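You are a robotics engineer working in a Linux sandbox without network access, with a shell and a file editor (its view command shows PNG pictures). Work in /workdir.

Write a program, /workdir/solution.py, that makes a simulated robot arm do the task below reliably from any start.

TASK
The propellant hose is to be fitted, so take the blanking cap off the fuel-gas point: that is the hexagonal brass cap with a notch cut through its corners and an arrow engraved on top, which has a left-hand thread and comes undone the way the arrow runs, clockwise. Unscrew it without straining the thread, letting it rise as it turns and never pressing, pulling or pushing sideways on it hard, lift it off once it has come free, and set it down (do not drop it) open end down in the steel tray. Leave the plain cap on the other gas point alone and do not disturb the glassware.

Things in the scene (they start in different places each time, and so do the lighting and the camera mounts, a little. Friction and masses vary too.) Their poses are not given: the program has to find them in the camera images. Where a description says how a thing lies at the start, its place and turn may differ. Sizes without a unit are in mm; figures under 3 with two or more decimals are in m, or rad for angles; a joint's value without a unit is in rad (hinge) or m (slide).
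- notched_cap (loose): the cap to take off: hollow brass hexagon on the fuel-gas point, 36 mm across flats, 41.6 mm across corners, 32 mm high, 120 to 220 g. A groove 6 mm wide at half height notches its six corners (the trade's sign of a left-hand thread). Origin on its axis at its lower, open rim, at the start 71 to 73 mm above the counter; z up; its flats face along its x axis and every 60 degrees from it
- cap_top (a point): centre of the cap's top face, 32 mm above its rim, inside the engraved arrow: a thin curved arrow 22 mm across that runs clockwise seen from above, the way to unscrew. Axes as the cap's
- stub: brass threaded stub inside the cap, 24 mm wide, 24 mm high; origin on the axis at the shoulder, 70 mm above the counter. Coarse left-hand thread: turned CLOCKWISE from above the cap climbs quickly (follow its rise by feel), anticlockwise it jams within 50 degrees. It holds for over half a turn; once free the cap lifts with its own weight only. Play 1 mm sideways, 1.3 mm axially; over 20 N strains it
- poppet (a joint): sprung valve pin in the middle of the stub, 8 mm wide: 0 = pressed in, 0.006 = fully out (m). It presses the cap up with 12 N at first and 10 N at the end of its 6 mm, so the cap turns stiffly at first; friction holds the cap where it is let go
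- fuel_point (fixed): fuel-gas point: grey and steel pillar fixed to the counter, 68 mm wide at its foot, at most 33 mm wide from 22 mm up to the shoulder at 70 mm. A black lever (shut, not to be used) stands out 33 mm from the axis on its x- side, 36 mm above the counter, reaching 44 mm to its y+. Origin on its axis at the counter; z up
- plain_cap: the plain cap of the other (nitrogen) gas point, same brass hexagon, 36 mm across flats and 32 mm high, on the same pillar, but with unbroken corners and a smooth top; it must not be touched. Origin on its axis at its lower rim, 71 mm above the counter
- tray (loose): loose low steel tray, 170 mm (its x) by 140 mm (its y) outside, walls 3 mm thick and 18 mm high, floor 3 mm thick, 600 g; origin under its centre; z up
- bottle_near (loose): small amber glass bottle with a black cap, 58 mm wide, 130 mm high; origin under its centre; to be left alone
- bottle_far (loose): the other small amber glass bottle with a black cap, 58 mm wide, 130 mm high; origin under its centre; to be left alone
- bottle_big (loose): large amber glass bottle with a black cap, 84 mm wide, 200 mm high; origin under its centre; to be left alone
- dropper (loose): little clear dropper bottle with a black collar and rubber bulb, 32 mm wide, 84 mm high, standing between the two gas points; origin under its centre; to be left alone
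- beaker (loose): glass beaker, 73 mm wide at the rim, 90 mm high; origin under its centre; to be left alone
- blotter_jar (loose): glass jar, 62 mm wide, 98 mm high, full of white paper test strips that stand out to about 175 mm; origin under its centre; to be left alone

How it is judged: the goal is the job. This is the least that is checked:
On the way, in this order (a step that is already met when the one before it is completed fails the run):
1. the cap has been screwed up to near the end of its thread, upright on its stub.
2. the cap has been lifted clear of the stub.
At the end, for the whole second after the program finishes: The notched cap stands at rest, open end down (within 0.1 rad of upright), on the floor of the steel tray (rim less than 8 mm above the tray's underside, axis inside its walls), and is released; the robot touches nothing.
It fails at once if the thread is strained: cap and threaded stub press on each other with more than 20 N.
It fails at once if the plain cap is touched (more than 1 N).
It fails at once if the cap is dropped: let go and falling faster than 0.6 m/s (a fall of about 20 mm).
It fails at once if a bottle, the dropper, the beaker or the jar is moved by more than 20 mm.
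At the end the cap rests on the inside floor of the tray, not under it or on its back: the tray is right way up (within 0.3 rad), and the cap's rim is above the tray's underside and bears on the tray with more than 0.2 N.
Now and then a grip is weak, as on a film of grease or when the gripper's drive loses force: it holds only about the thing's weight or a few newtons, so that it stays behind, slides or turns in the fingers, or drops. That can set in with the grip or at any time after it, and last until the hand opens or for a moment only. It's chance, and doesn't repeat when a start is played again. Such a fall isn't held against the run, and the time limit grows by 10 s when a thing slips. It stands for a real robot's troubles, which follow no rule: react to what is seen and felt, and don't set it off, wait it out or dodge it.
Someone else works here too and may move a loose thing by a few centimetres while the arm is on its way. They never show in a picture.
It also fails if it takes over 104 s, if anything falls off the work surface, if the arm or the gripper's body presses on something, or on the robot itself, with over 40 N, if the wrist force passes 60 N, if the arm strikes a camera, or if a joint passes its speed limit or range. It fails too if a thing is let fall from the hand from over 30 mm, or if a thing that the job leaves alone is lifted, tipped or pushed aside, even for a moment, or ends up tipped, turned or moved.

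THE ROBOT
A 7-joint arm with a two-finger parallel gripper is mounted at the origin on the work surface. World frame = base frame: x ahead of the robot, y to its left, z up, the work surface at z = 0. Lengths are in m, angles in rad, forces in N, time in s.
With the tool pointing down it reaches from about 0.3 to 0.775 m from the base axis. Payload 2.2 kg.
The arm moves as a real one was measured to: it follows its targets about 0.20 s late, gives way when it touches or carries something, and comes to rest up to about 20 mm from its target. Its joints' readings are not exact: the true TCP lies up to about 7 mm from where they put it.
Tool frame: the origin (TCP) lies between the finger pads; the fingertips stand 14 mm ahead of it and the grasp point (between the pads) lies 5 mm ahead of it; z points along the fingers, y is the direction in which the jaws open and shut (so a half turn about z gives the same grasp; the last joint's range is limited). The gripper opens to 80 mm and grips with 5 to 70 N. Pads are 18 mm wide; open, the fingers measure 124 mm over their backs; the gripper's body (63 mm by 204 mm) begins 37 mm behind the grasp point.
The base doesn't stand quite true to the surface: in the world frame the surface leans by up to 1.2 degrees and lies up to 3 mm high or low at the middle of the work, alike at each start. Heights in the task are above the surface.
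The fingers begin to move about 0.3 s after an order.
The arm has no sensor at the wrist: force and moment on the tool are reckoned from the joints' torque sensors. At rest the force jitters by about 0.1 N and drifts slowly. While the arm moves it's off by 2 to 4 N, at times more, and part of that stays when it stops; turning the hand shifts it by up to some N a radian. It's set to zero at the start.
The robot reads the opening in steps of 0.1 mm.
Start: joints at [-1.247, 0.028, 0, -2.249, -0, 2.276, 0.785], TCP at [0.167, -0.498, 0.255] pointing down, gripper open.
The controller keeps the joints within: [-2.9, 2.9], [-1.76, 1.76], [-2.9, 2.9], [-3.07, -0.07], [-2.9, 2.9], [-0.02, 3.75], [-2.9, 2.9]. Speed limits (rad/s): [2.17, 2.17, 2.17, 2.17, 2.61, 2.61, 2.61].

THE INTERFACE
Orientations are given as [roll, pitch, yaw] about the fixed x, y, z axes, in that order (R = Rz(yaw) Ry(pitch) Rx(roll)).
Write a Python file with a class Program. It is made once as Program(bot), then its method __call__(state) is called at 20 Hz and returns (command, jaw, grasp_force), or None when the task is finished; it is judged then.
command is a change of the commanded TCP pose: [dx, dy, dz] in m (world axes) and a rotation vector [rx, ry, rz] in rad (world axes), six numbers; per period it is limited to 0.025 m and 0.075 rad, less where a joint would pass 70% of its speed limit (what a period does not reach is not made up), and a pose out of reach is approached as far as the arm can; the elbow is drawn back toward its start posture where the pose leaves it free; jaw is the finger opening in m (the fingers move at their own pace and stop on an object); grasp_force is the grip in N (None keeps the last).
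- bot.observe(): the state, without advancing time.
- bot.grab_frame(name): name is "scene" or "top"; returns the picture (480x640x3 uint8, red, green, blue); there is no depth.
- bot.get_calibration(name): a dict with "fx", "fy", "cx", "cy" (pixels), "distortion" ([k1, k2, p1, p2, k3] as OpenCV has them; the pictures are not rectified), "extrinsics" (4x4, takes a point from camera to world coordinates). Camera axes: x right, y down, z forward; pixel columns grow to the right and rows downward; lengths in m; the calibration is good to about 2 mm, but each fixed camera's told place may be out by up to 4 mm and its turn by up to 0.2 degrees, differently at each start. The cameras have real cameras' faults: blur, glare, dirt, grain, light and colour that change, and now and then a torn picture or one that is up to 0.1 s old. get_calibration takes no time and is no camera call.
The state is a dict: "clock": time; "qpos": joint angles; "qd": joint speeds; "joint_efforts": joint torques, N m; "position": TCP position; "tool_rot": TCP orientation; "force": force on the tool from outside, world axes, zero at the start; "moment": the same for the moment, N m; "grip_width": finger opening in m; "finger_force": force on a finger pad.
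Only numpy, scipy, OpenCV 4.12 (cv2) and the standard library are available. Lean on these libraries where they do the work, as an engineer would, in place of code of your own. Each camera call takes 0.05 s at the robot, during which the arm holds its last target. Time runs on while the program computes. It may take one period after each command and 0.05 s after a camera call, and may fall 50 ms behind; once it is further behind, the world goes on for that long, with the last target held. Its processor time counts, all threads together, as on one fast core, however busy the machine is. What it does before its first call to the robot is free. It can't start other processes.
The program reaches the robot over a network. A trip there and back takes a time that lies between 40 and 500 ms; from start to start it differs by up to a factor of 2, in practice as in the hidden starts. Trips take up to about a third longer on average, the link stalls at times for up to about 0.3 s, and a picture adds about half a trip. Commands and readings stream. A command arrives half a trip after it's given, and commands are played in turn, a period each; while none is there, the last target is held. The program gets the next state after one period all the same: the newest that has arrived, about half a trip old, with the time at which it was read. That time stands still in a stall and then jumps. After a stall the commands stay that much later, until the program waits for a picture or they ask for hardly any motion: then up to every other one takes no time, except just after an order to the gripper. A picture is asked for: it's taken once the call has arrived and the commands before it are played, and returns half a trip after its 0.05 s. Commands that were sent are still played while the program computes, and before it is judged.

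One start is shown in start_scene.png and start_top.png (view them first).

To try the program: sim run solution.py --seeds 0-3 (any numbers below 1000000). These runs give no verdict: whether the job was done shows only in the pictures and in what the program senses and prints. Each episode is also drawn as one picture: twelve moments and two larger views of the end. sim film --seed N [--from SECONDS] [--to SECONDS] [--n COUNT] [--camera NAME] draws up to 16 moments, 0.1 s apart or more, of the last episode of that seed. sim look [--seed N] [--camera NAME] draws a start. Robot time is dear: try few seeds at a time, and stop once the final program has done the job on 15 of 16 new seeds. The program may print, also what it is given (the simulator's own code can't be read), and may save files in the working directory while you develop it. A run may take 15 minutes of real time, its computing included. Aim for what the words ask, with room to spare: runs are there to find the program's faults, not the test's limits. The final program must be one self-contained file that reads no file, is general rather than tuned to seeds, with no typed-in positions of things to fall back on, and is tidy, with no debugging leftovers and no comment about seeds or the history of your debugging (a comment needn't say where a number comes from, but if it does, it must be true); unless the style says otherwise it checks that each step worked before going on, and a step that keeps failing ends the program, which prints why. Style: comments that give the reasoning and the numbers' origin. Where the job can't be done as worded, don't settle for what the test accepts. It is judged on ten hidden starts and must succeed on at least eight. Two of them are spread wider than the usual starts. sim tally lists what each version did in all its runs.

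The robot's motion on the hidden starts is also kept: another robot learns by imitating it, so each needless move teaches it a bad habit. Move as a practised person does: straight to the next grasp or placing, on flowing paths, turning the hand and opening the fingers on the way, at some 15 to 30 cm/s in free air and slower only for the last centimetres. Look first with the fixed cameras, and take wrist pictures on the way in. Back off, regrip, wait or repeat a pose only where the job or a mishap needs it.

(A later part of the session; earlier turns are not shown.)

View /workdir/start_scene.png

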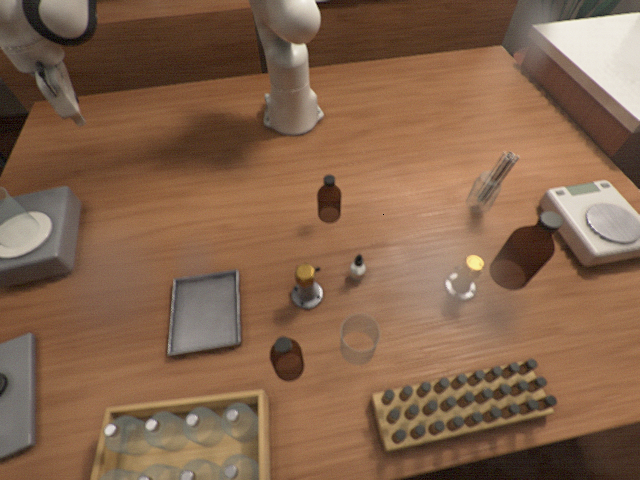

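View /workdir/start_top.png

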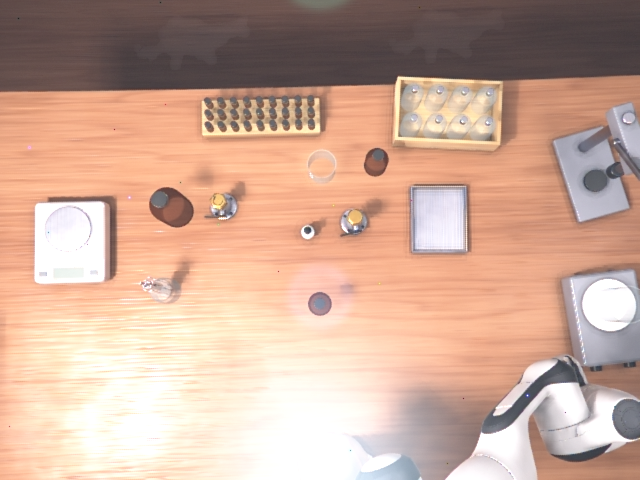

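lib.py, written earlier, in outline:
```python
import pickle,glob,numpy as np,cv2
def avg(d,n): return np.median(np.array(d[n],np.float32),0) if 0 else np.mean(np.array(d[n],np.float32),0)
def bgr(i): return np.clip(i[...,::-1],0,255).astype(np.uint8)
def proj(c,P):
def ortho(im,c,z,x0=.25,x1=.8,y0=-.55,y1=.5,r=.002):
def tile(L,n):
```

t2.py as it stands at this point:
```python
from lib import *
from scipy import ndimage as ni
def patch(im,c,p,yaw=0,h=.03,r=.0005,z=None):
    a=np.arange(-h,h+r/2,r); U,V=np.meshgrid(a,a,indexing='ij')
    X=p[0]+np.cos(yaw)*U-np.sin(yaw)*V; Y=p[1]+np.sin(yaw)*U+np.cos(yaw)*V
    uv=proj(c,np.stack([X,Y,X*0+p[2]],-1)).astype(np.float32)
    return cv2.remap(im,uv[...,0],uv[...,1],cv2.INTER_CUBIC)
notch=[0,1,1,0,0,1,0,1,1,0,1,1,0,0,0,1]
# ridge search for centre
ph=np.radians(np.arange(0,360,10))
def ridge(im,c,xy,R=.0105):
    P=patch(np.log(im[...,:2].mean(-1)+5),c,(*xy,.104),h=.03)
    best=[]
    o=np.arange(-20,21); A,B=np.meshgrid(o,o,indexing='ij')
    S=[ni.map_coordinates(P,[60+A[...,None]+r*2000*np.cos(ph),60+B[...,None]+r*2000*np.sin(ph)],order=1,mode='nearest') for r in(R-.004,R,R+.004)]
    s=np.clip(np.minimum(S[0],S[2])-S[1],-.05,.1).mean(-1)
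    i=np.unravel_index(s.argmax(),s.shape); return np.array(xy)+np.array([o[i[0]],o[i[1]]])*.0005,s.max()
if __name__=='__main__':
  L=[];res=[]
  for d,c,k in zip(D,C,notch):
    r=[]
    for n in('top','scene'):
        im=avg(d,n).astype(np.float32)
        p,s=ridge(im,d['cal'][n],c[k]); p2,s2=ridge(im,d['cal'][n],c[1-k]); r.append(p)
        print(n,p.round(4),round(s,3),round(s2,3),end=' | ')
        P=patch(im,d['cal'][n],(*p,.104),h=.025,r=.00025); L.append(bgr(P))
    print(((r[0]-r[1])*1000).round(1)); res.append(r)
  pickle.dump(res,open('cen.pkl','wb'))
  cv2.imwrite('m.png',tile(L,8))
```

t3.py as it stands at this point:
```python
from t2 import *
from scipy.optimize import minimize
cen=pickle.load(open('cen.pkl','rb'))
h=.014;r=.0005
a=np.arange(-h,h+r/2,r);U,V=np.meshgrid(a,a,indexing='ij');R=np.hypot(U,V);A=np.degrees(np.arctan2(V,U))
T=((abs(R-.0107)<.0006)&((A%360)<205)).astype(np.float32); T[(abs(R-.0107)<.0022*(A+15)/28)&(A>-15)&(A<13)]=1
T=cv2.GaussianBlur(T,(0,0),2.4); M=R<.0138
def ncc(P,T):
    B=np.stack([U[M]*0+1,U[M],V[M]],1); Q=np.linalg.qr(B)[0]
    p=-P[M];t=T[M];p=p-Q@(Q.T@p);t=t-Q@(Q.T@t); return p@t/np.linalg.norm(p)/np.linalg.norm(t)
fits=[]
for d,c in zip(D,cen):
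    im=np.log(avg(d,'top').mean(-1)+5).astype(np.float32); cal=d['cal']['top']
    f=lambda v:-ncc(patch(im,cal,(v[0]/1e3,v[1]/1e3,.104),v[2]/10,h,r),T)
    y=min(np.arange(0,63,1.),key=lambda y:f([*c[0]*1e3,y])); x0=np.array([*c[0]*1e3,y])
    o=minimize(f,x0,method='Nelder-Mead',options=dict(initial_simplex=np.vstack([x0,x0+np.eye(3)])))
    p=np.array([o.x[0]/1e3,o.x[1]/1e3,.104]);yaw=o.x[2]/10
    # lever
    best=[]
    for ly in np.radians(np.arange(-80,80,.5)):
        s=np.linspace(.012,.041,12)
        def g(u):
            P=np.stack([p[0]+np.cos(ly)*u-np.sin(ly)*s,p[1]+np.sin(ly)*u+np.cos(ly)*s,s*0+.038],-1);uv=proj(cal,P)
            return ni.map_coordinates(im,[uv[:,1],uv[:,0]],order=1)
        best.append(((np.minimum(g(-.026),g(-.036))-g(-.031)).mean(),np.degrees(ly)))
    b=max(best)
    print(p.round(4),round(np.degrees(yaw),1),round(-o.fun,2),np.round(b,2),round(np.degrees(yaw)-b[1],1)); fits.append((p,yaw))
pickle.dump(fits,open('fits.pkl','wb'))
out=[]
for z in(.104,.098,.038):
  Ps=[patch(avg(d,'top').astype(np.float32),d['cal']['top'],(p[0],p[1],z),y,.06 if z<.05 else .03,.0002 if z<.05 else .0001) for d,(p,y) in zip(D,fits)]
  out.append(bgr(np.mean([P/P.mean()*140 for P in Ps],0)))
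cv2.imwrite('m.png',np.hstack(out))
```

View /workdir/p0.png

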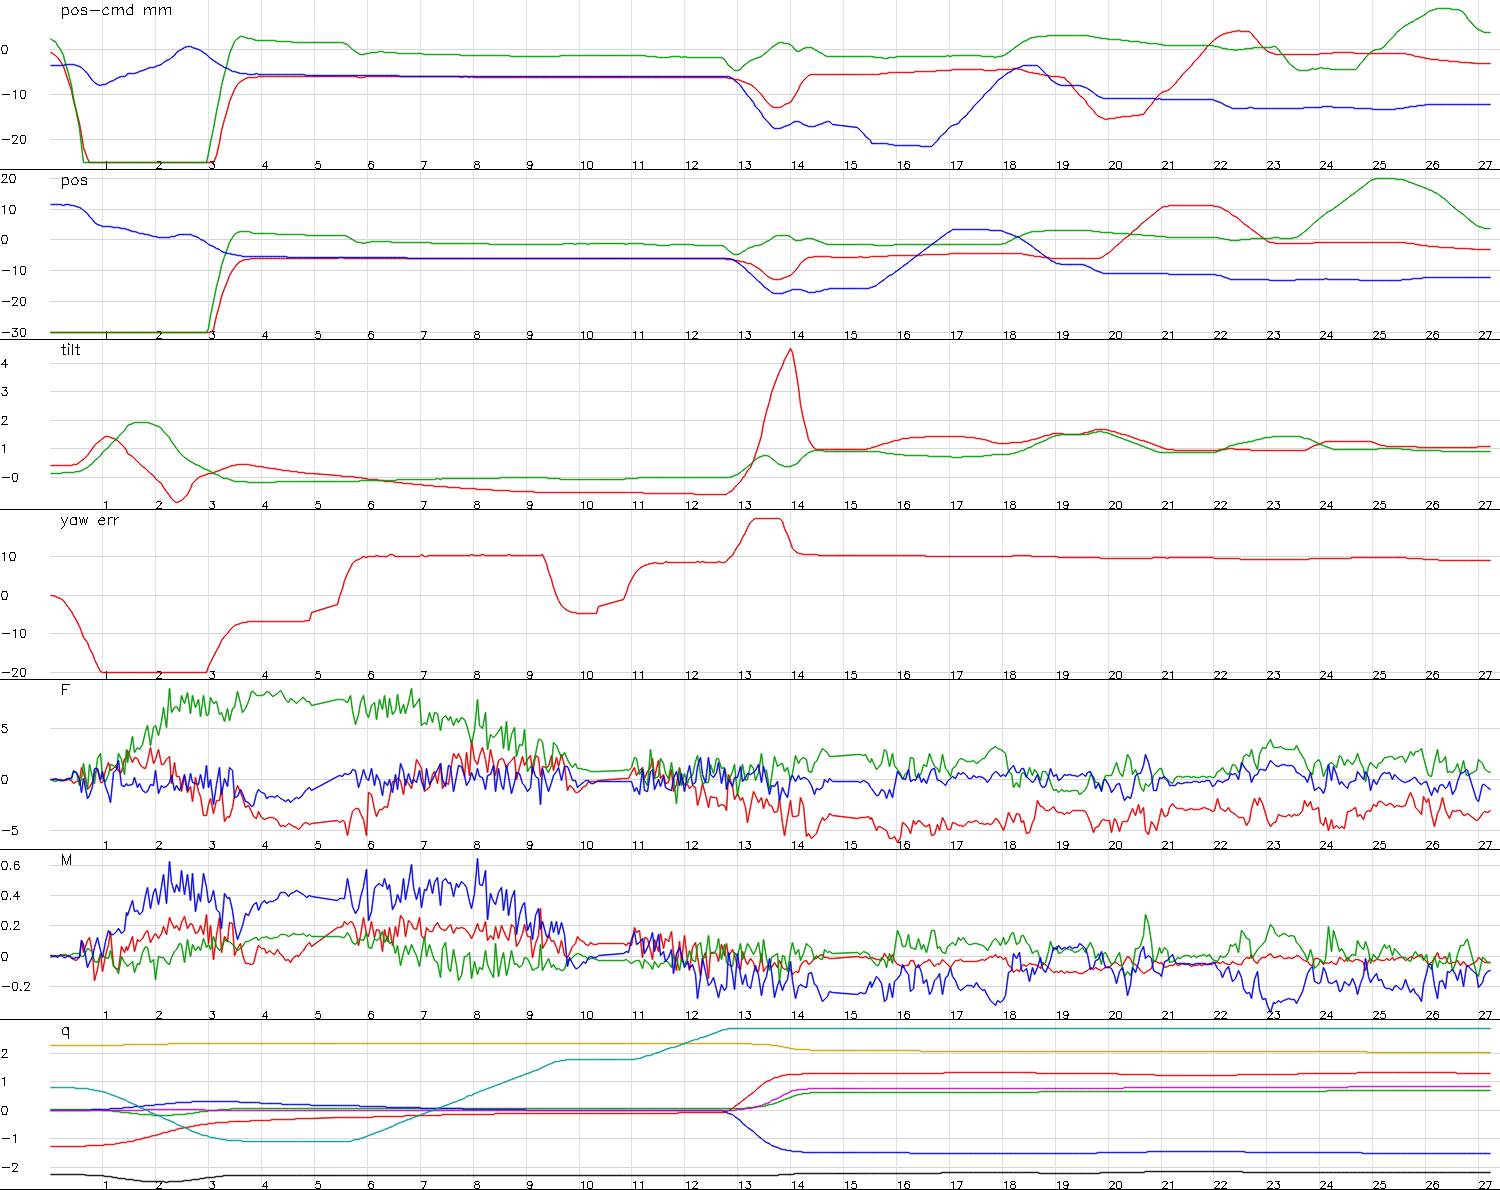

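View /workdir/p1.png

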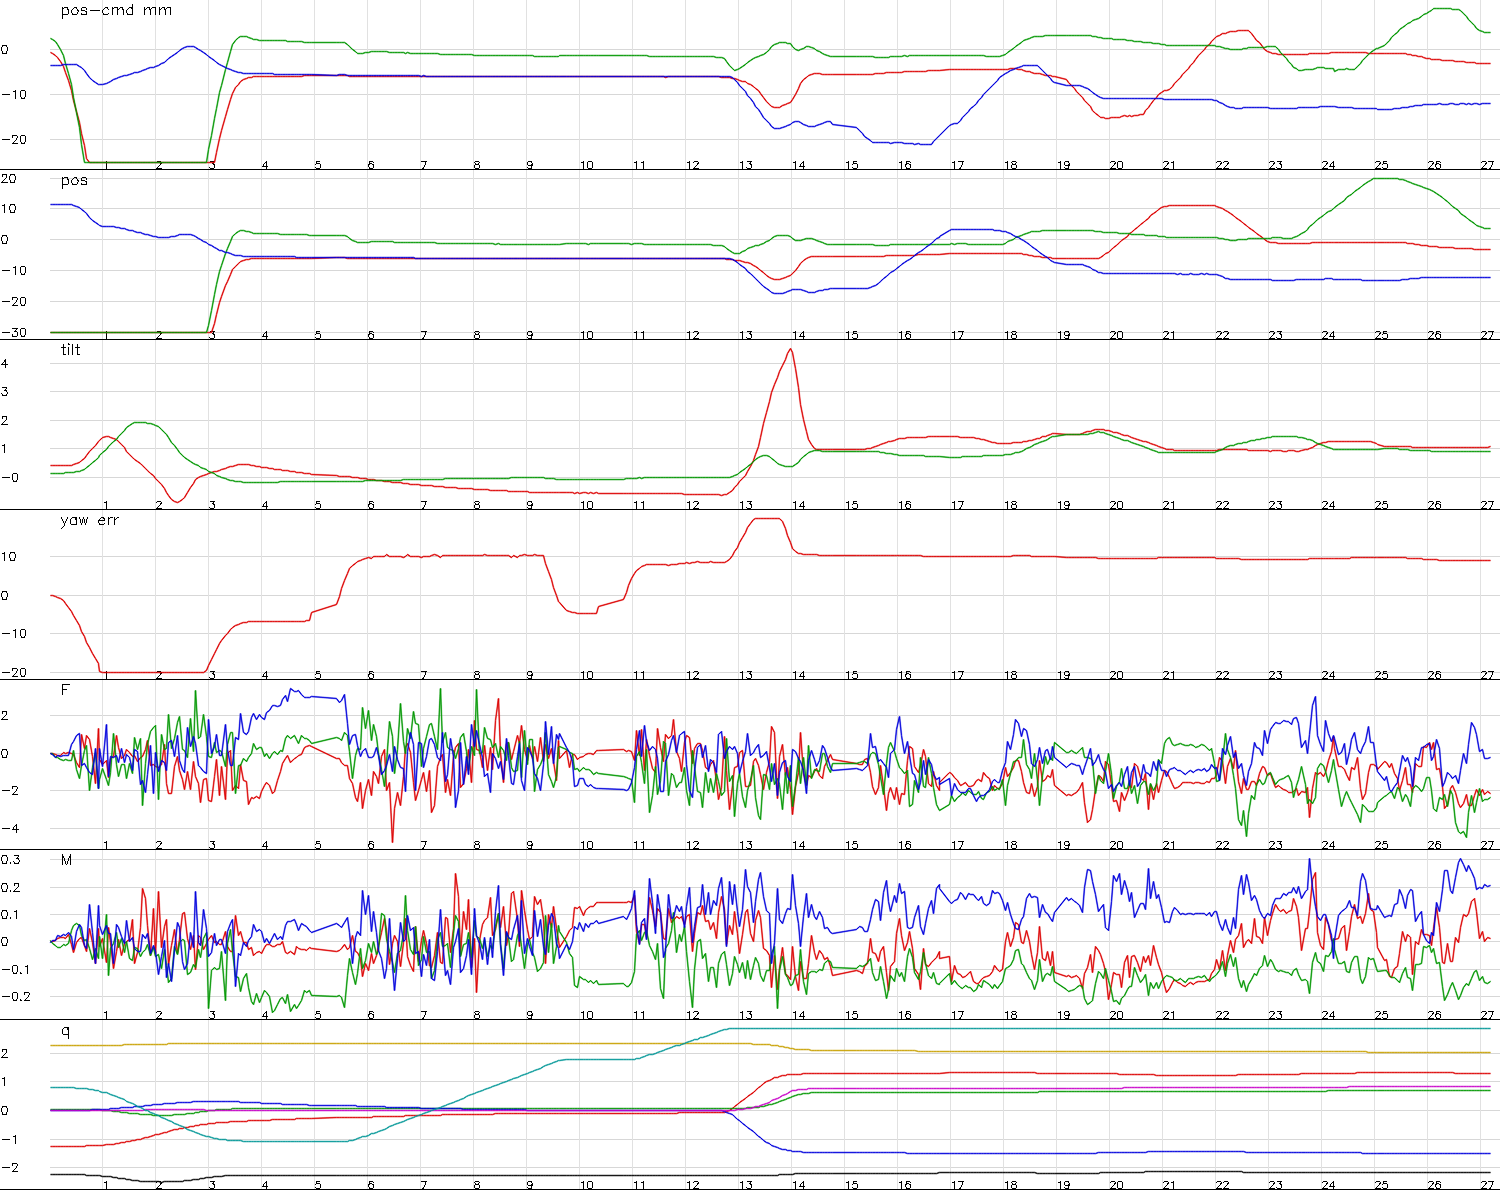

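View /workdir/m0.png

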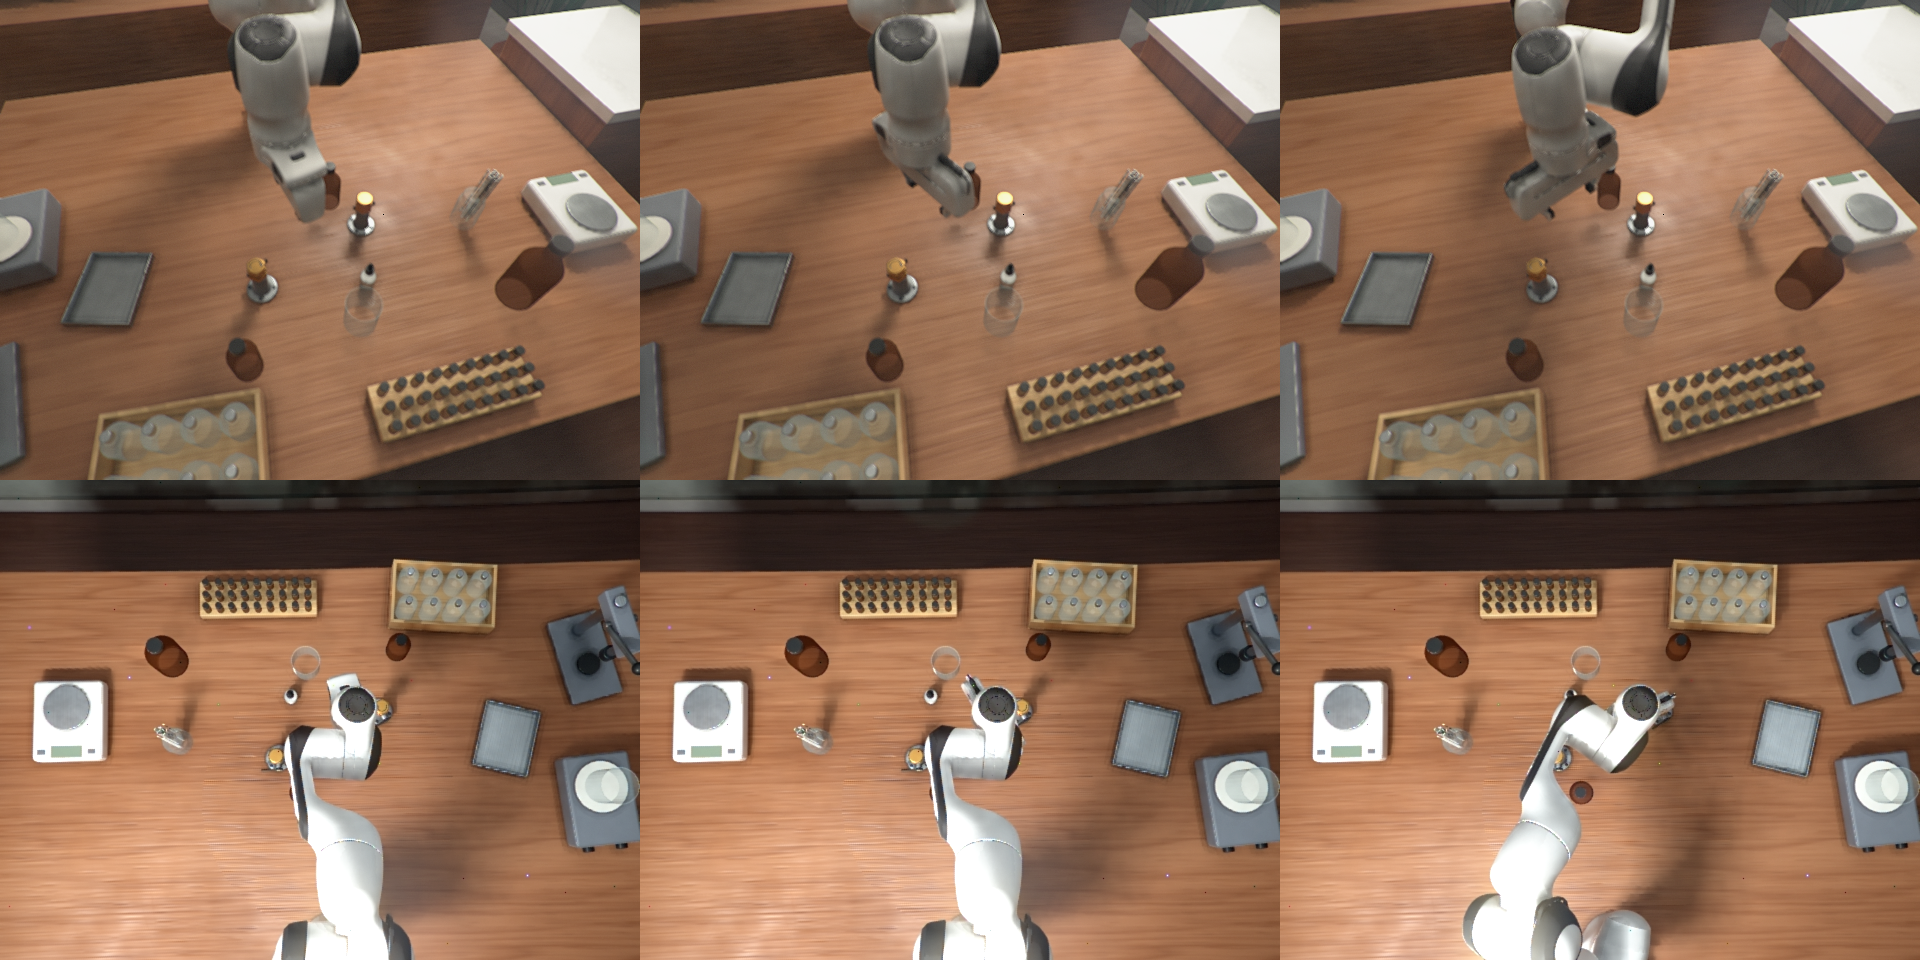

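```bash
cd /workdir; cat >> lib.py <<'E'
DH=[(0,.333,0),(0,0,-np.pi/2),(0,.316,np.pi/2),(.0825,0,np.pi/2),(-.0825,.384,-np.pi/2),(0,0,np.pi/2),(.088,0,np.pi/2)]
def fk(q):
    T=np.eye(4);Ts=[]
    for (a,d,al),t in zip(DH,q):
        ca,sa,c,s=np.cos(al),np.sin(al),np.cos(t),np.sin(t)
        T=T@np.array([[c,-s,0,a],[s*ca,c*ca,-sa,-d*sa],[s*sa,c*sa,ca,d*ca],[0,0,0,1]]);Ts.append(T)
    p=T[:3,3]+T[:3,2]*TCP
    J=np.array([np.r_[np.cross(t[:3,2],p-t[:3,3]),t[:3,2]] for t in Ts]).T
    return p,J,Ts
TCP=.107+.1034
E
cat > a2.py <<'E'
from lib import *
for k,f in enumerate(sorted(glob.glob('data/e1_*'))):
    log,pics,cal=pickle.load(open(f,'rb'))
    G=lambda k:np.array([l[0][k] for l in log]); t=G('clock'); q=G('qpos'); tau=G('joint_efforts')
    print(fk(q[0])[0]-G('position')[0],fk(q[300])[0]-G('position')[300])
    A=[];Js=[]
    for qi in q:
        p,J,Ts=fk(qi); Js.append(J); a=np.zeros((7,28))
        for l in range(7):
            for j in range(l+1):
                z=Ts[j][:3,2]
                a[j,4*l]=np.cross(z,Ts[l][:3,3]-Ts[j][:3,3])[2]
                for m in range(3): a[j,4*l+1+m]=np.cross(z,Ts[l][:3,m])[2]
        A.append(a*9.81)
    A=np.array(A); x=np.linalg.lstsq(A.reshape(-1,28),tau.ravel(),rcond=1e-6)[0]; r=tau-A@x
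    tw=np.einsum('nij,ni->nj',np.array(Js),np.c_[G('force'),G('moment')])
    plot([(f'res{j+1}, -JtF',np.c_[r[:,j],-tw[:,j]]) for j in range(7)],t,f'p{k}.png')
E
python3 a2.py
```

View /workdir/p0.png

```text
[-1.17983867e-05  3.52692901e-05 -4.79985592e-03] [-7.42121578e-05  1.08568040e-04 -4.79819816e-03]
[-1.18237026e-05  3.50826517e-05 -4.79985723e-03] [-7.37506382e-05  1.09299510e-04 -4.79818866e-03]
```

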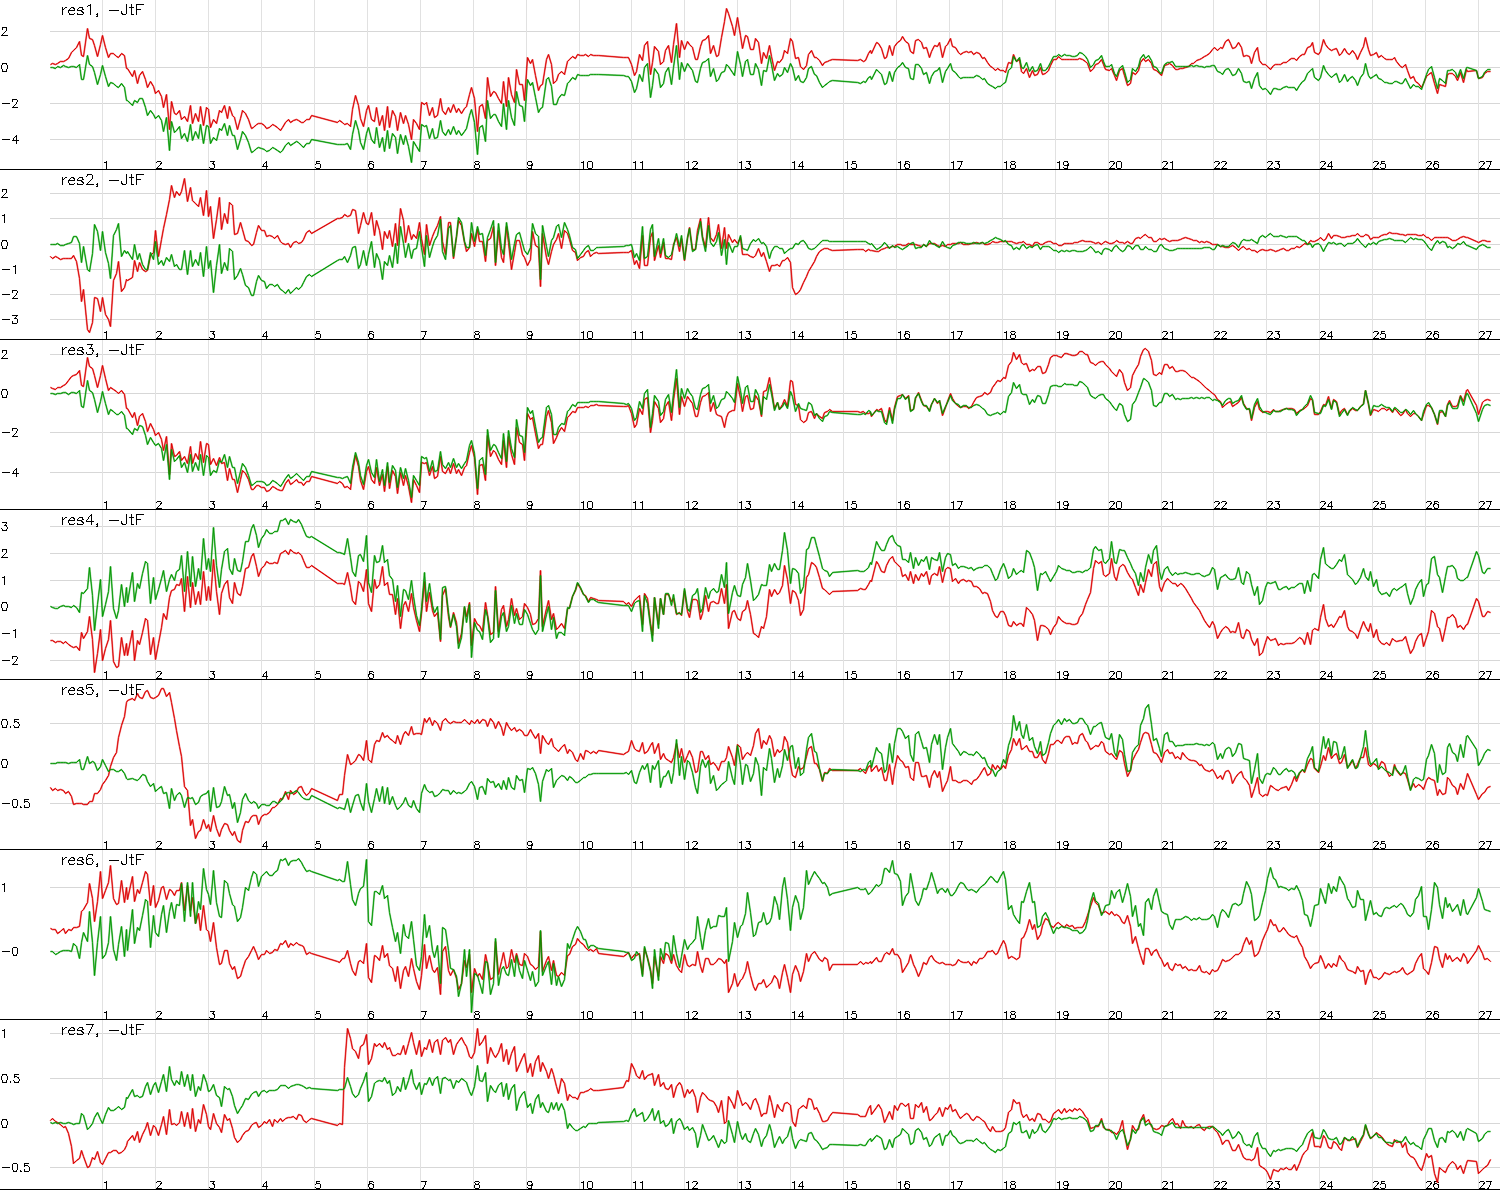

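```bash
cd /workdir; cat > vis.py <<'E'
import cv2
import numpy as np
from scipy import ndimage, optimize
from scipy.spatial.transform import Rotation

CAP_TOP = 0.104          # rim 71..73 mm above the counter + 32 mm of cap
TRAY_HALF = np.array([0.085, 0.070])

# Plan grid for searching: the arm's reach in front of it, plus the hand's half length.
GRID_ORIGIN = np.array([0.20, -0.70])
GRID_STEP = 0.002
GRID_SHAPE = (330, 680)


class Failure(Exception):
    """A step that cannot be completed; the message says why."""


def rot2(angle):
    c, s = np.cos(angle), np.sin(angle)
    return np.array([[c, -s], [s, c]])


def cell_xy(cell):
    return GRID_ORIGIN + GRID_STEP * np.asarray(cell, float)


GRID_XY = cell_xy(np.moveaxis(np.indices(GRID_SHAPE), 0, -1))
REACHABLE = abs(np.linalg.norm(GRID_XY, axis=-1) - 0.54) < 0.24


def disc_mean(plan, outer, inner=0.0):
    """Mean of a plan over a disc (or ring) around every cell."""
    n = int(outer / GRID_STEP)
    r = np.hypot(*np.mgrid[-n:n + 1, -n:n + 1]) * GRID_STEP
    kernel = ((r <= outer) & (r >= inner)).astype(np.float32)
    return cv2.filter2D(plan, -1, kernel / kernel.sum())


def peaks(score, count, apart):
    """The best cells of a score plan, at least `apart` from each other, as (xy, score)."""
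    score, found = score.copy(), []
    for _ in range(count):
        cell = np.unravel_index(score.argmax(), score.shape)
        found.append((cell_xy(cell), float(score[cell])))
        score[np.linalg.norm(GRID_XY - cell_xy(cell), axis=-1) < apart] = -np.inf
    return found


class View:
    """One camera's picture, with colour measured against the wood around each pixel.

    Ratios to the local wood make the measures hold when light and colour change.
    """

    def __init__(self, calibration, frames):
        c = calibration
        self.K = np.array([[c["fx"], 0, c["cx"]], [0, c["fy"], c["cy"]], [0, 0, 1]])
        self.distortion = np.asarray(c["distortion"], float)
        self.from_world = np.linalg.inv(c["extrinsics"])
        self.eye = np.asarray(c["extrinsics"])[:3, 3]
        stack = np.array(frames, np.float32)
        rgb = stack.sum(0)
        if len(frames) > 3:     # leave out each pixel's extremes: a torn frame then does no harm
            rgb = (rgb - stack.max(0) - stack.min(0)) / (len(frames) - 2)
        else:
            rgb /= len(frames)
        self.light = np.log(rgb.mean(-1) + 8)
        log = np.log(cv2.GaussianBlur(rgb, (0, 0), 0.8) + 8)
        red, yellow = log[..., 0] - log[..., 1], log[..., 1] - log[..., 2]
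        wood_red, wood_yellow = self.wood(red), self.wood(yellow)
        # 0 on wood, 1 on steel, paper and black plastic
        self.grey = np.clip(1 - (red + yellow) / np.maximum(wood_red + wood_yellow, 0.15), -0.3, 1)
        # brass lacks blue, whereas wood and amber glass lack green as well
        self.brass = np.clip((yellow - wood_yellow) - (red - wood_red), -0.5, 0.5)
        self.dark = np.clip(self.wood(log[..., 1] - 4.5) + 4.5 - log[..., 1], -0.3, 1)

    @staticmethod
    def wood(channel):
        """Median over 130 pixels, a span of which no single thing covers half."""
        small = cv2.resize(channel, None, fx=0.25, fy=0.25, interpolation=cv2.INTER_AREA)
        small = cv2.medianBlur(np.clip(small * 64 + 128.5, 0, 255).astype(np.uint8), 33)
        return (cv2.resize(small.astype(np.float32), channel.shape[::-1]) - 128) / 64

    def resample(self, image, corner, axes, shape):
        """The image as it lies on a level grid; `axes` has the steps of a row and a column."""
        to_world = np.array([[axes[0, 1], axes[0, 0], corner[0]], [axes[1, 1], axes[1, 0], corner[1]],
                             [0, 0, corner[2]], [0, 0, 1]])
        maps = cv2.initUndistortRectifyMap(self.K, self.distortion,
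                                           np.linalg.inv(self.from_world[:3] @ to_world),
                                           np.eye(3), shape[::-1], cv2.CV_32FC1)
        return cv2.remap(image, *maps, cv2.INTER_CUBIC)

    def plan(self, image, height):
        return self.resample(image, [*GRID_ORIGIN, height], GRID_STEP * np.eye(2), GRID_SHAPE)

    def patch(self, image, xy, height, half, step, yaw=0.0):
        """A square of 2 * half + 1 samples centred on a point and turned by yaw."""
        axes = step * rot2(yaw)
        return self.resample(image, [*(xy - axes @ [half, half]), height], axes, (2 * half + 1,) * 2)

    def contrast(self, image, height, radius):
        """How far a disc at this height stands out from the ring around it."""
        plan = self.plan(image, height)
        return disc_mean(plan, radius) - disc_mean(plan, radius + 0.016, radius + 0.008)


def find_gas_points(scene, top):
    """Both gas points: a brass disc 104 mm above a steel foot 68 mm wide."""
    cap = scene.contrast(scene.brass, CAP_TOP, 0.016).clip(0)
    foot = scene.contrast(scene.grey, 0.006, 0.032).clip(0)
    above = ndimage.maximum_filter(top.contrast(top.brass, CAP_TOP, 0.016), 7).clip(0, 0.3)
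    # The top camera may be blinded by glare, so it only adds to the score.
    return peaks(np.sqrt(cap * foot) * (1 + 3 * above) * REACHABLE, 3, 0.06)


class Arrow:
    """Matches the engraved arrow; gives the cap's centre and the direction of a flat."""
    STEP, HALF = 0.001, 14

    def __init__(self, blur):
        # Shape measured on averaged pictures of the cap: a 21.4 mm arc of about 215 degrees
        # with the head at its clockwise end. Angle 0 is the normal of a flat.
        fine = np.mgrid[-72:73, -72:73] * self.STEP / 5
        off_arc = abs(np.hypot(*fine) - 0.0107)
        angle = (np.degrees(np.arctan2(fine[1], fine[0])) + 90) % 360 - 90
        ink = (off_arc < 0.0006) & (angle > 0) & (angle < 213)
        ink |= (off_arc < 0.0024 * (angle + 24) / 30) & (angle < 6)
        self.ink = cv2.GaussianBlur(ink.astype(np.float32), (0, 0), blur * 5 / self.STEP)[2::5, 2::5]
        u, v = np.mgrid[-self.HALF:self.HALF + 1, -self.HALF:self.HALF + 1]
        self.face = np.hypot(u, v) < 13.8       # inside the chamfer, which glints
        self.shading = np.linalg.qr(np.stack([u * 0 + 1.0, u, v], -1)[self.face])[0]
        self.yaws = np.radians(np.arange(0, 360, 10))
        self.bank = self.normalise(np.array([ndimage.rotate(self.ink, np.degrees(a), reshape=False, order=1)
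                                             for a in self.yaws]))

    def normalise(self, patches):
        values = patches[..., self.face]
        values = values - values @ self.shading @ self.shading.T
        return values / (np.linalg.norm(values, axis=-1, keepdims=True) + 1e-3)

    def fit(self, view, xy, search):
        """Best (correlation, xy, yaw) within `search` steps of xy."""
        wide = view.patch(view.light, xy, CAP_TOP, self.HALF + search, self.STEP)
        windows = np.lib.stride_tricks.sliding_window_view(wide, self.ink.shape)
        match = -self.normalise(windows) @ self.bank.T
        i, j, k = np.unravel_index(match.argmax(), match.shape)

        def mismatch(p):        # p in steps and tenths of a radian
            patch = view.patch(view.light, xy + p[:2] * self.STEP, CAP_TOP, self.HALF, self.STEP, p[2] / 10)
            return self.normalise(patch) @ self.bank[0]

        start = np.array([i - search, j - search, self.yaws[k] * 10])
        best = optimize.minimize(mismatch, start, method="Nelder-Mead", options=dict(
            initial_simplex=np.vstack([start, start + 0.7 * np.eye(3)]), xatol=0.05, fatol=1e-3, maxfev=70))
        return -best.fun, xy + best.x[:2] * self.STEP, best.x[2] / 10
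E
cat > t5.py <<'E'
from lib import *
from vis import *
import time
from t2 import notch
A={'top':Arrow(.0012),'scene':Arrow(.0016)}
for i,d in enumerate(D):
    t0=time.process_time()
    V={n:View(d['cal'][n],d[n][:4]) for n in d['cal']}; t1=time.process_time()
    g=find_gas_points(V['scene'],V['top']); t2=time.process_time()
    print(i,[round(s,2) for p,s in g],round(t1-t0,2),round(t2-t1,2))
    for p,s in g[:2]:
        isn=np.linalg.norm(p-C[i][notch[i]])<.02; ispl=np.linalg.norm(p-C[i][1-notch[i]])<.02
        r=[A[n].fit(V[n],p,k) for n,k in(('top',11),('scene',4))]
        print('   ','N' if isn else 'p' if ispl else '???',*['%.2f %s %4.0f |'%(a,((b-p)*1e3).round(1),np.degrees(c)) for a,b,c in r])
E
OMP_NUM_THREADS=1 python3 t5.py
```

```text
0 [0.87, 0.81, 0.13] 0.16 0.52
    N 0.91 [-9.2  7.9]   84 | 0.81 [-2.2 -0.9]   84 |
    p 0.59 [-2.6  3.9]  289 | 0.55 [-9.3  4.3]  343 |
1 [1.0, 0.52, 0.1] 0.08 0.49
    p 0.61 [ 6.3 -8. ]  300 | 0.64 [6.3 4.4]   11 |
    N 0.84 [ 1.7 -0.1]   40 | 0.68 [-1.8 -2.9]   36 |
2 [0.86, 0.72, 0.1] 0.07 0.48
    p 0.60 [ -9.6 -10.1]  250 | 0.64 [ 4.3 -4.2]  137 |
    N 0.81 [-1.8  2.2]   29 | 0.77 [-4.9  0.7]   36 |
3 [0.85, 0.81, 0.12] 0.07 0.49
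    N 0.86 [-5.7 -2.6]   75 | 0.83 [-4.1  0.7]   65 |
    p 0.64 [-11.5   6.1]  138 | 0.32 [-4.4  2.1]  314 |
4 [0.95, 0.61, 0.14] 0.07 0.54
    N 0.84 [-9.2  1.2]   41 | 0.67 [-6.5 -0.7]   38 |
    p 0.60 [1.6 6.4]  330 | 0.59 [6.2 7.5]   11 |
5 [1.09, 0.88, 0.22] 0.08 0.48
    p 0.64 [ 1.  -6.9]  294 | 0.64 [ 2.4 -7.9]  131 |
    N 0.92 [-6.5  0.3]   28 | 0.87 [-3.   3.2]   22 |
6 [0.96, 0.92, 0.14] 0.07 0.54
    N 0.84 [-5.1 -0.5]   43 | 0.83 [-2.9  2.2]   32 |
    p 0.57 [ 8.5 -9. ]  216 | 0.46 [-5.8 -4.2]   66 |
7 [0.9, 0.85, 0.12] 0.06 0.48
    p 0.66 [ -1.7 -10.1]  291 | 0.54 [ 5.  -5.8]  163 |
    N 0.91 [-8.3  3.6]   40 | 0.53 [ 6.5 -4.8]  251 |
8 [1.03, 0.86, 0.17] 0.07 0.52
    p 0.64 [-6.2 11.8]   80 | 0.58 [ 1.5 -7.3]  315 |
    N 0.65 [ 5.2 -3.3]  259 | 0.81 [-3.7  3.6]   67 |
9 [0.86, 0.55, 0.13] 0.07 0.54
    N 0.75 [-1.7 -1.2]   76 | 0.59 [ 3.9 -0.3]    9 |
    p 0.61 [7.1 8. ]    1 | 0.71 [7.6 3.6]  329 |
10 [1.06, 1.04, 0.1] 0.08 0.52
    N 0.80 [-8.8 -0.5]   41 | 0.80 [-3.2  0.7]   35 |
    p 0.61 [ 1.  -7.1]  303 | 0.64 [6.3 3.8]   12 |
11 [0.62, 0.59, 0.15] 0.06 0.43
    N 0.77 [-9.6  6.6]   22 | 0.87 [-1.7  4. ]   26 |
    p 0.62 [2.  0.8]   42 | 0.60 [ 5.2 -5.5]  145 |
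12 [0.85, 0.76, 0.17] 0.07 0.48
    N 0.89 [-9.2  5.8]   23 | 0.84 [-6.2  2.8]   26 |
    p 0.52 [-10.9  -4. ]  172 | 0.55 [-3.3 -6.6]  247 |
13 [1.02, 0.93, 0.12] 0.08 0.52
    p 0.58 [-12.    3.8]  189 | 0.58 [ 7.1 -8.2]  306 |
    N 0.91 [-2.9  3.4]   30 | 0.74 [-6.1  2. ]   32 |
14 [0.96, 0.95, 0.17] 0.07 0.42
    N 0.84 [-10.7   2.2]   81 | 0.80 [-7.7  0.7]   86 |
    p 0.64 [ 1.2 -3.1]  308 | 0.58 [9.3 1.4]   14 |
15 [0.93, 0.86, 0.13] 0.06 0.46
    p 0.55 [-2.3 11.8]   17 | 0.60 [4.6 5.8]   36 |
    N 0.93 [-10.7  10.9]   32 | 0.84 [-2.5  3.7]   27 |
```

```bash
cd /workdir; python3 - <<'E'
s=open('vis.py').read()
s=s.replace("GRID_STEP = 0.002\nGRID_SHAPE = (330, 680)","GRID_STEP = 0.004\nGRID_SHAPE = (165, 340)")
s=s.replace("CAP_TOP, 0.016), 7)","CAP_TOP, 0.016), 5)")
s=s.replace("        self.light = np.log(rgb.mean(-1) + 8)\n","        self.colour = np.log(rgb + 8)\n        self.light = np.log(rgb.mean(-1) + 8)\n")
s=s.replace("class Arrow:",'''def centre_of_face(view, xy):
    """Centre of a cap's round top face: colour even within 14 mm, changing at its 17 mm edge."""
    patch = cv2.GaussianBlur(view.patch(view.colour, xy, CAP_TOP, 38, 0.001), (0, 0), 1.0)
    slope = np.linalg.norm(np.concatenate(np.gradient(patch, axis=(0, 1)), -1), axis=-1)
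    slope = np.log(slope + 0.01).astype(np.float32)
    r = np.hypot(*np.mgrid[-22:23, -22:23])
    edge, face = (r > 16.5) & (r < 20.5), r < 14
    kernel = (edge / edge.sum() - face / face.sum()).astype(np.float32)
    score = cv2.matchTemplate(slope, kernel, cv2.TM_CCORR)
    return xy + (np.array(np.unravel_index(score.argmax(), score.shape)) - 16) * 0.001


class Arrow:''')
open('vis.py','w').write(s)
s=open('t5.py').read()
s=s.replace("r=[A[n].fit(V[n],p,k) for n,k in(('top',11),('scene',4))]","cs={n:centre_of_face(V[n],p) for n in V}; r=[A[n].fit(V[n],cs[n],2) for n in('top','scene')]; r=[(a,b-cs[n]+p,c) for (a,b,c),n in zip(r,('top','scene'))]")
open('t5.py','w').write(s)
E
OMP_NUM_THREADS=1 python3 t5.py
```

```text
0 [0.88, 0.82, 0.13] 0.13 0.09
    N 0.91 [ 0.8 -1.1]   84 | 0.81 [-0.2 -1.9]   84 |
    p 0.57 [ 2.4 -1.9]  333 | 0.27 [1.5 2.8]  229 |
1 [0.99, 0.51, 0.1] 0.08 0.09
    p 0.21 [ 0.7 -1.5]   88 | 0.30 [-2.  -1.5]  355 |
    N 0.84 [ 1.7 -0.1]   40 | 0.68 [-0.8  0.1]   36 |
2 [0.86, 0.72, 0.1] 0.08 0.12
    p 0.14 [ 0.4 -1.1]   54 | 0.61 [ 7.1 -7.6]  310 |
    N 0.81 [ 0.2 -0.8]   29 | 0.77 [-5.8  1.7]   36 |
3 [0.85, 0.8, 0.12] 0.08 0.11
    N 0.52 [-1.3 -0.7]  208 | 0.83 [-3.1  0.7]   64 |
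    p 0.11 [-1.4 -1.4]  328 | 0.27 [-4.1  2.9]  283 |
4 [0.93, 0.61, 0.14] 0.08 0.11
    N 0.84 [ 0.8 -1.8]   41 | 0.67 [-4.5  0.3]   38 |
    p 0.22 [ 0.1 -0.7]  191 | 0.29 [ 2.  -1.8]  301 |
5 [1.08, 0.88, 0.22] 0.07 0.09
    p 0.34 [-1.3 -5.1]  108 | 0.42 [-8.8 -1.8]  370 |
    N 0.43 [1.6 1.2]  150 | 0.87 [1.  1.2]   22 |
6 [0.96, 0.91, 0.14] 0.06 0.09
    N 0.60 [ 0.2 -4. ]  209 | 0.83 [-1.9  0.2]   32 |
    p 0.20 [-2.5  1.7]  121 | 0.34 [ 8.5 -0.6]   49 |
7 [0.89, 0.85, 0.12] 0.06 0.12
    p 0.18 [ 2.  -1.1]   55 | 0.63 [4.3 8.7]   39 |
    N 0.44 [-0.8  1.3]  164 | 0.76 [1.1 3. ]   33 |
8 [1.03, 0.85, 0.17] 0.08 0.11
    p 0.26 [-0.1 -0.4]   55 | 0.52 [-8.5  4.4]  133 |
    N 0.54 [-1.4 -2.4]  203 | 0.81 [-2.7  1.6]   67 |
9 [0.84, 0.54, 0.13] 0.08 0.12
    N 0.49 [ 2.3 -3.3]  304 | 0.75 [-1.6 -2.5]   71 |
    p 0.55 [6.5 1.1]  311 | 0.27 [2. 1.]  200 |
10 [1.06, 1.03, 0.1] 0.08 0.11
    N 0.80 [ 2.2 -0.5]   41 | 0.80 [ 0.8 -0.3]   35 |
    p 0.20 [ 0.9 -1. ]  192 | 0.64 [9.3 3. ]   11 |
11 [0.63, 0.59, 0.15] 0.08 0.11
    N 0.77 [0.4 1.6]   22 | 0.87 [0.3 2. ]   26 |
    p 0.36 [-5.1 -3.9]  103 | 0.57 [ 6.5 -4.6]  318 |
12 [0.83, 0.75, 0.17] 0.08 0.12
    N 0.89 [0.8 1.8]   23 | 0.84 [-2.3 -1.2]   26 |
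    p 0.52 [-7.7 -0.4]  182 | 0.55 [-1.8 -5.6]  245 |
13 [1.0, 0.93, 0.12] 0.08 0.15
    p 0.32 [ 1.8 -0.8]  272 | 0.58 [ 6.9 -8. ]  307 |
    N 0.59 [ 1.3 -1.1]  253 | 0.74 [-2.1  0. ]   32 |
14 [0.96, 0.95, 0.17] 0.07 0.09
    N 0.84 [-2.5 -0.7]   82 | 0.80 [-3.7 -0.3]   86 |
    p 0.34 [3.9 2.2]  234 | 0.25 [-1.7 -2.2]   73 |
15 [0.93, 0.85, 0.13] 0.08 0.1
    p 0.24 [0.5 0.6]   -1 | 0.57 [ 4. 10.]  233 |
    N 0.93 [0.3 2.9]   33 | 0.84 [-3.5  2.6]   28 |
```

```bash
cd /workdir; python3 - <<'E'
s=open('vis.py').read()
s=s.replace("        self.colour = np.log(rgb + 8)\n","")
s=s[:s.index("def centre_of_face")]+s[s.index("class Arrow:"):]
s=s.replace("np.stack([u * 0 + 1.0, u, v], -1)","np.stack([u * 0 + 1.0, u, v, u * u, u * v, v * v], -1)")
s=s[:s.index("    def fit(")]+'''    def search(self, view, xy):
        """For each trial yaw the best correlation near xy, and the centre that gives it."""
        reach = 13      # steps; covers the two cameras' calibration errors
        windows = [np.lib.stride_tricks.sliding_window_view(
            view.patch(image, xy, CAP_TOP, self.HALF + reach, self.STEP), self.ink.shape)
            for image in (view.light, view.brass)]
        match = -self.normalise(windows[0]) @ self.bank.T
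        # The cap's own edge is an arc too: accept only windows that lie on the brass.
        brass = windows[1][..., self.face].mean(-1)
        on_face = ndimage.binary_dilation(brass > brass.max() - 0.1 * np.ptp(brass), iterations=1)
        match = (match * on_face[..., None]).reshape(-1, len(self.yaws))
        cells = np.stack(np.unravel_index(match.argmax(0), brass.shape), -1)
        return match.max(0), xy + (cells - reach) * self.STEP

    def refine(self, view, xy, yaw):
        """The best (correlation, xy, yaw) close to a trial pose."""
        def mismatch(p):        # p in steps and tenths of a radian
            patch = view.patch(view.light, xy + p[:2] * self.STEP, CAP_TOP, self.HALF, self.STEP, yaw + p[2] / 10)
            return self.normalise(patch) @ self.bank[0]

        best = optimize.minimize(mismatch, np.zeros(3), method="Nelder-Mead", options=dict(
            initial_simplex=0.7 * np.eye(4, 3, -1), xatol=0.05, fatol=1e-3, maxfev=60))
        return -best.fun, xy + best.x[:2] * self.STEP, yaw + best.x[2] / 10
'''
open('vis.py','w').write(s)
s=open('t5.py').read()
s=s[:s.index("        cs=")]+'''        S={n:A[n].search(V[n],p) for n in V}
        ev=sum(-np.log(1-S[n][0]**2) for n in V); k=ev.argmax()
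        r=[A[n].refine(V[n],S[n][1][k],A[n].yaws[k]) for n in('top','scene')]
        print('   ','N' if isn else 'p' if ispl else '???','%.2f'%ev.max(),*['%.2f %s %4.0f |'%(a,((b-p)*1e3).round(1),np.degrees(c)) for a,b,c in r])
    print(time.process_time()-t2)
'''
open('t5.py','w').write(s)
E
OMP_NUM_THREADS=1 python3 t5.py
```

```text
0 [0.88, 0.82, 0.13] 0.2 0.12
    N 2.09 0.89 [-11.2   7.8]   84 | 0.74 [-4.1 -0.9]   86 |
    p 0.35 0.54 [-8.8  9.8]  335 | 0.59 [12.5  5.6]  336 |
0.31593983400000014
1 [0.99, 0.51, 0.1] 0.08 0.11
    p 0.44 0.61 [3.8 4.5]   95 | 0.15 [-0.7  2.1]  103 |
    N 1.18 0.85 [1.7 1.9]   40 | 0.36 [  9.  -15.8]   24 |
0.31408160500000015
2 [0.86, 0.72, 0.1] 0.08 0.11
    p 0.32 0.26 [-2.6  2. ]  284 | 0.49 [ 2.3 -3.3]  279 |
    N 1.50 0.79 [-3.8  2.4]   27 | 0.71 [-6.5  1. ]   36 |
0.2984791790000001
3 [0.85, 0.8, 0.12] 0.07 0.1
    N 1.77 0.83 [-7.8 -2.5]   76 | 0.77 [-6.   0.8]   62 |
    p 0.52 0.53 [-4.4  1.7]  356 | 0.54 [-2.6  5.3]  339 |
0.24783415700000022
4 [0.93, 0.61, 0.14] 0.07 0.11
    N 1.14 0.84 [-11.2   3.4]   41 | 0.43 [10.1  4. ]   92 |
    p 0.37 0.40 [-7.2  3.3]  270 | 0.49 [  9.4 -10.2]  255 |
0.35222191500000033
5 [1.08, 0.88, 0.22] 0.08 0.11
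    p 0.16 0.43 [-10.4   2.8]   95 | 0.17 [-9.9 -9.5]   98 |
    N 2.47 0.91 [-6.5  0.2]   28 | 0.84 [-2.9  2.9]   25 |
0.29991822300000015
6 [0.96, 0.91, 0.14] 0.07 0.11
    N 1.80 0.85 [-5.1 -0.4]   41 | 0.76 [-2.8  2.1]   32 |
    p 0.39 0.52 [-7.1  2.5]  203 | 0.32 [-2.   2.4]  200 |
0.26532119200000004
7 [0.89, 0.85, 0.12] 0.07 0.11
    p 0.14 0.58 [ 1.9 -7.4]  280 | 0.45 [ 9.1 -0.9]  277 |
    N 1.44 0.89 [-6.4  1.6]   40 | 0.67 [1.1 4.7]   36 |
0.2948244529999995
8 [1.03, 0.85, 0.17] 0.07 0.1
    p 0.35 0.32 [-13.8   8.7]  326 | 0.52 [6.5 4.8]  335 |
    N 1.23 0.87 [-13.7   7. ]   66 | 0.28 [13.7 -2.4]   66 |
0.21450912099999986
9 [0.84, 0.54, 0.13] 0.07 0.11
    N 0.85 0.76 [ 0.1 -3.1]   76 | 0.27 [11.3 -3.9]   63 |
    p 0.54 0.54 [9.4 8. ]    4 | 0.45 [ 8.6 -1.4]   -5 |
0.26723852699999995
10 [1.06, 1.03, 0.1] 0.08 0.12
    N 1.56 0.80 [-6.9 -0.3]   39 | 0.71 [-1.1  0.7]   36 |
    p 0.54 0.53 [-7.3  0.4]  301 | 0.50 [7.6 3.3]  305 |
0.27835984699999994
11 [0.63, 0.59, 0.15] 0.07 0.11
    N 1.61 0.81 [-9.5  8.6]   22 | 0.81 [-1.6  5.9]   27 |
    p 0.48 0.61 [0.9 2.6]   31 | 0.32 [8.  1.4]   30 |
0.2796155690000006
12 [0.83, 0.75, 0.17] 0.07 0.11
    N 2.09 0.87 [-7.2  4. ]   22 | 0.76 [-4.4  0.8]   25 |
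    p 0.30 0.48 [-7.8  9.3]  296 | 0.45 [-4.2 11.3]  305 |
0.30566054700000045
13 [1.0, 0.93, 0.12] 0.07 0.11
    p 0.37 0.56 [-0.9  7.2]  162 | 0.38 [  0.1 -30.8]  101 |
    N 1.96 0.89 [-2.9  5.5]   31 | 0.67 [-5.8  4.1]   32 |
0.267512902
14 [0.96, 0.95, 0.17] 0.06 0.1
    N 1.72 0.82 [-8.7  2.1]   82 | 0.71 [-5.9  0.6]   85 |
    p 0.47 0.60 [-6.9  0. ]  253 | 0.32 [-7.  -4.2]  246 |
0.21496984400000052
15 [0.93, 0.85, 0.13] 0.07 0.13
    p 0.41 0.58 [-5.8  4.3]  358 | 0.39 [ 9.6 -7.2]  347 |
    N 2.52 0.91 [-8.7  8.9]   33 | 0.81 [-0.5  1.7]   24 |
0.3189439200000006
```

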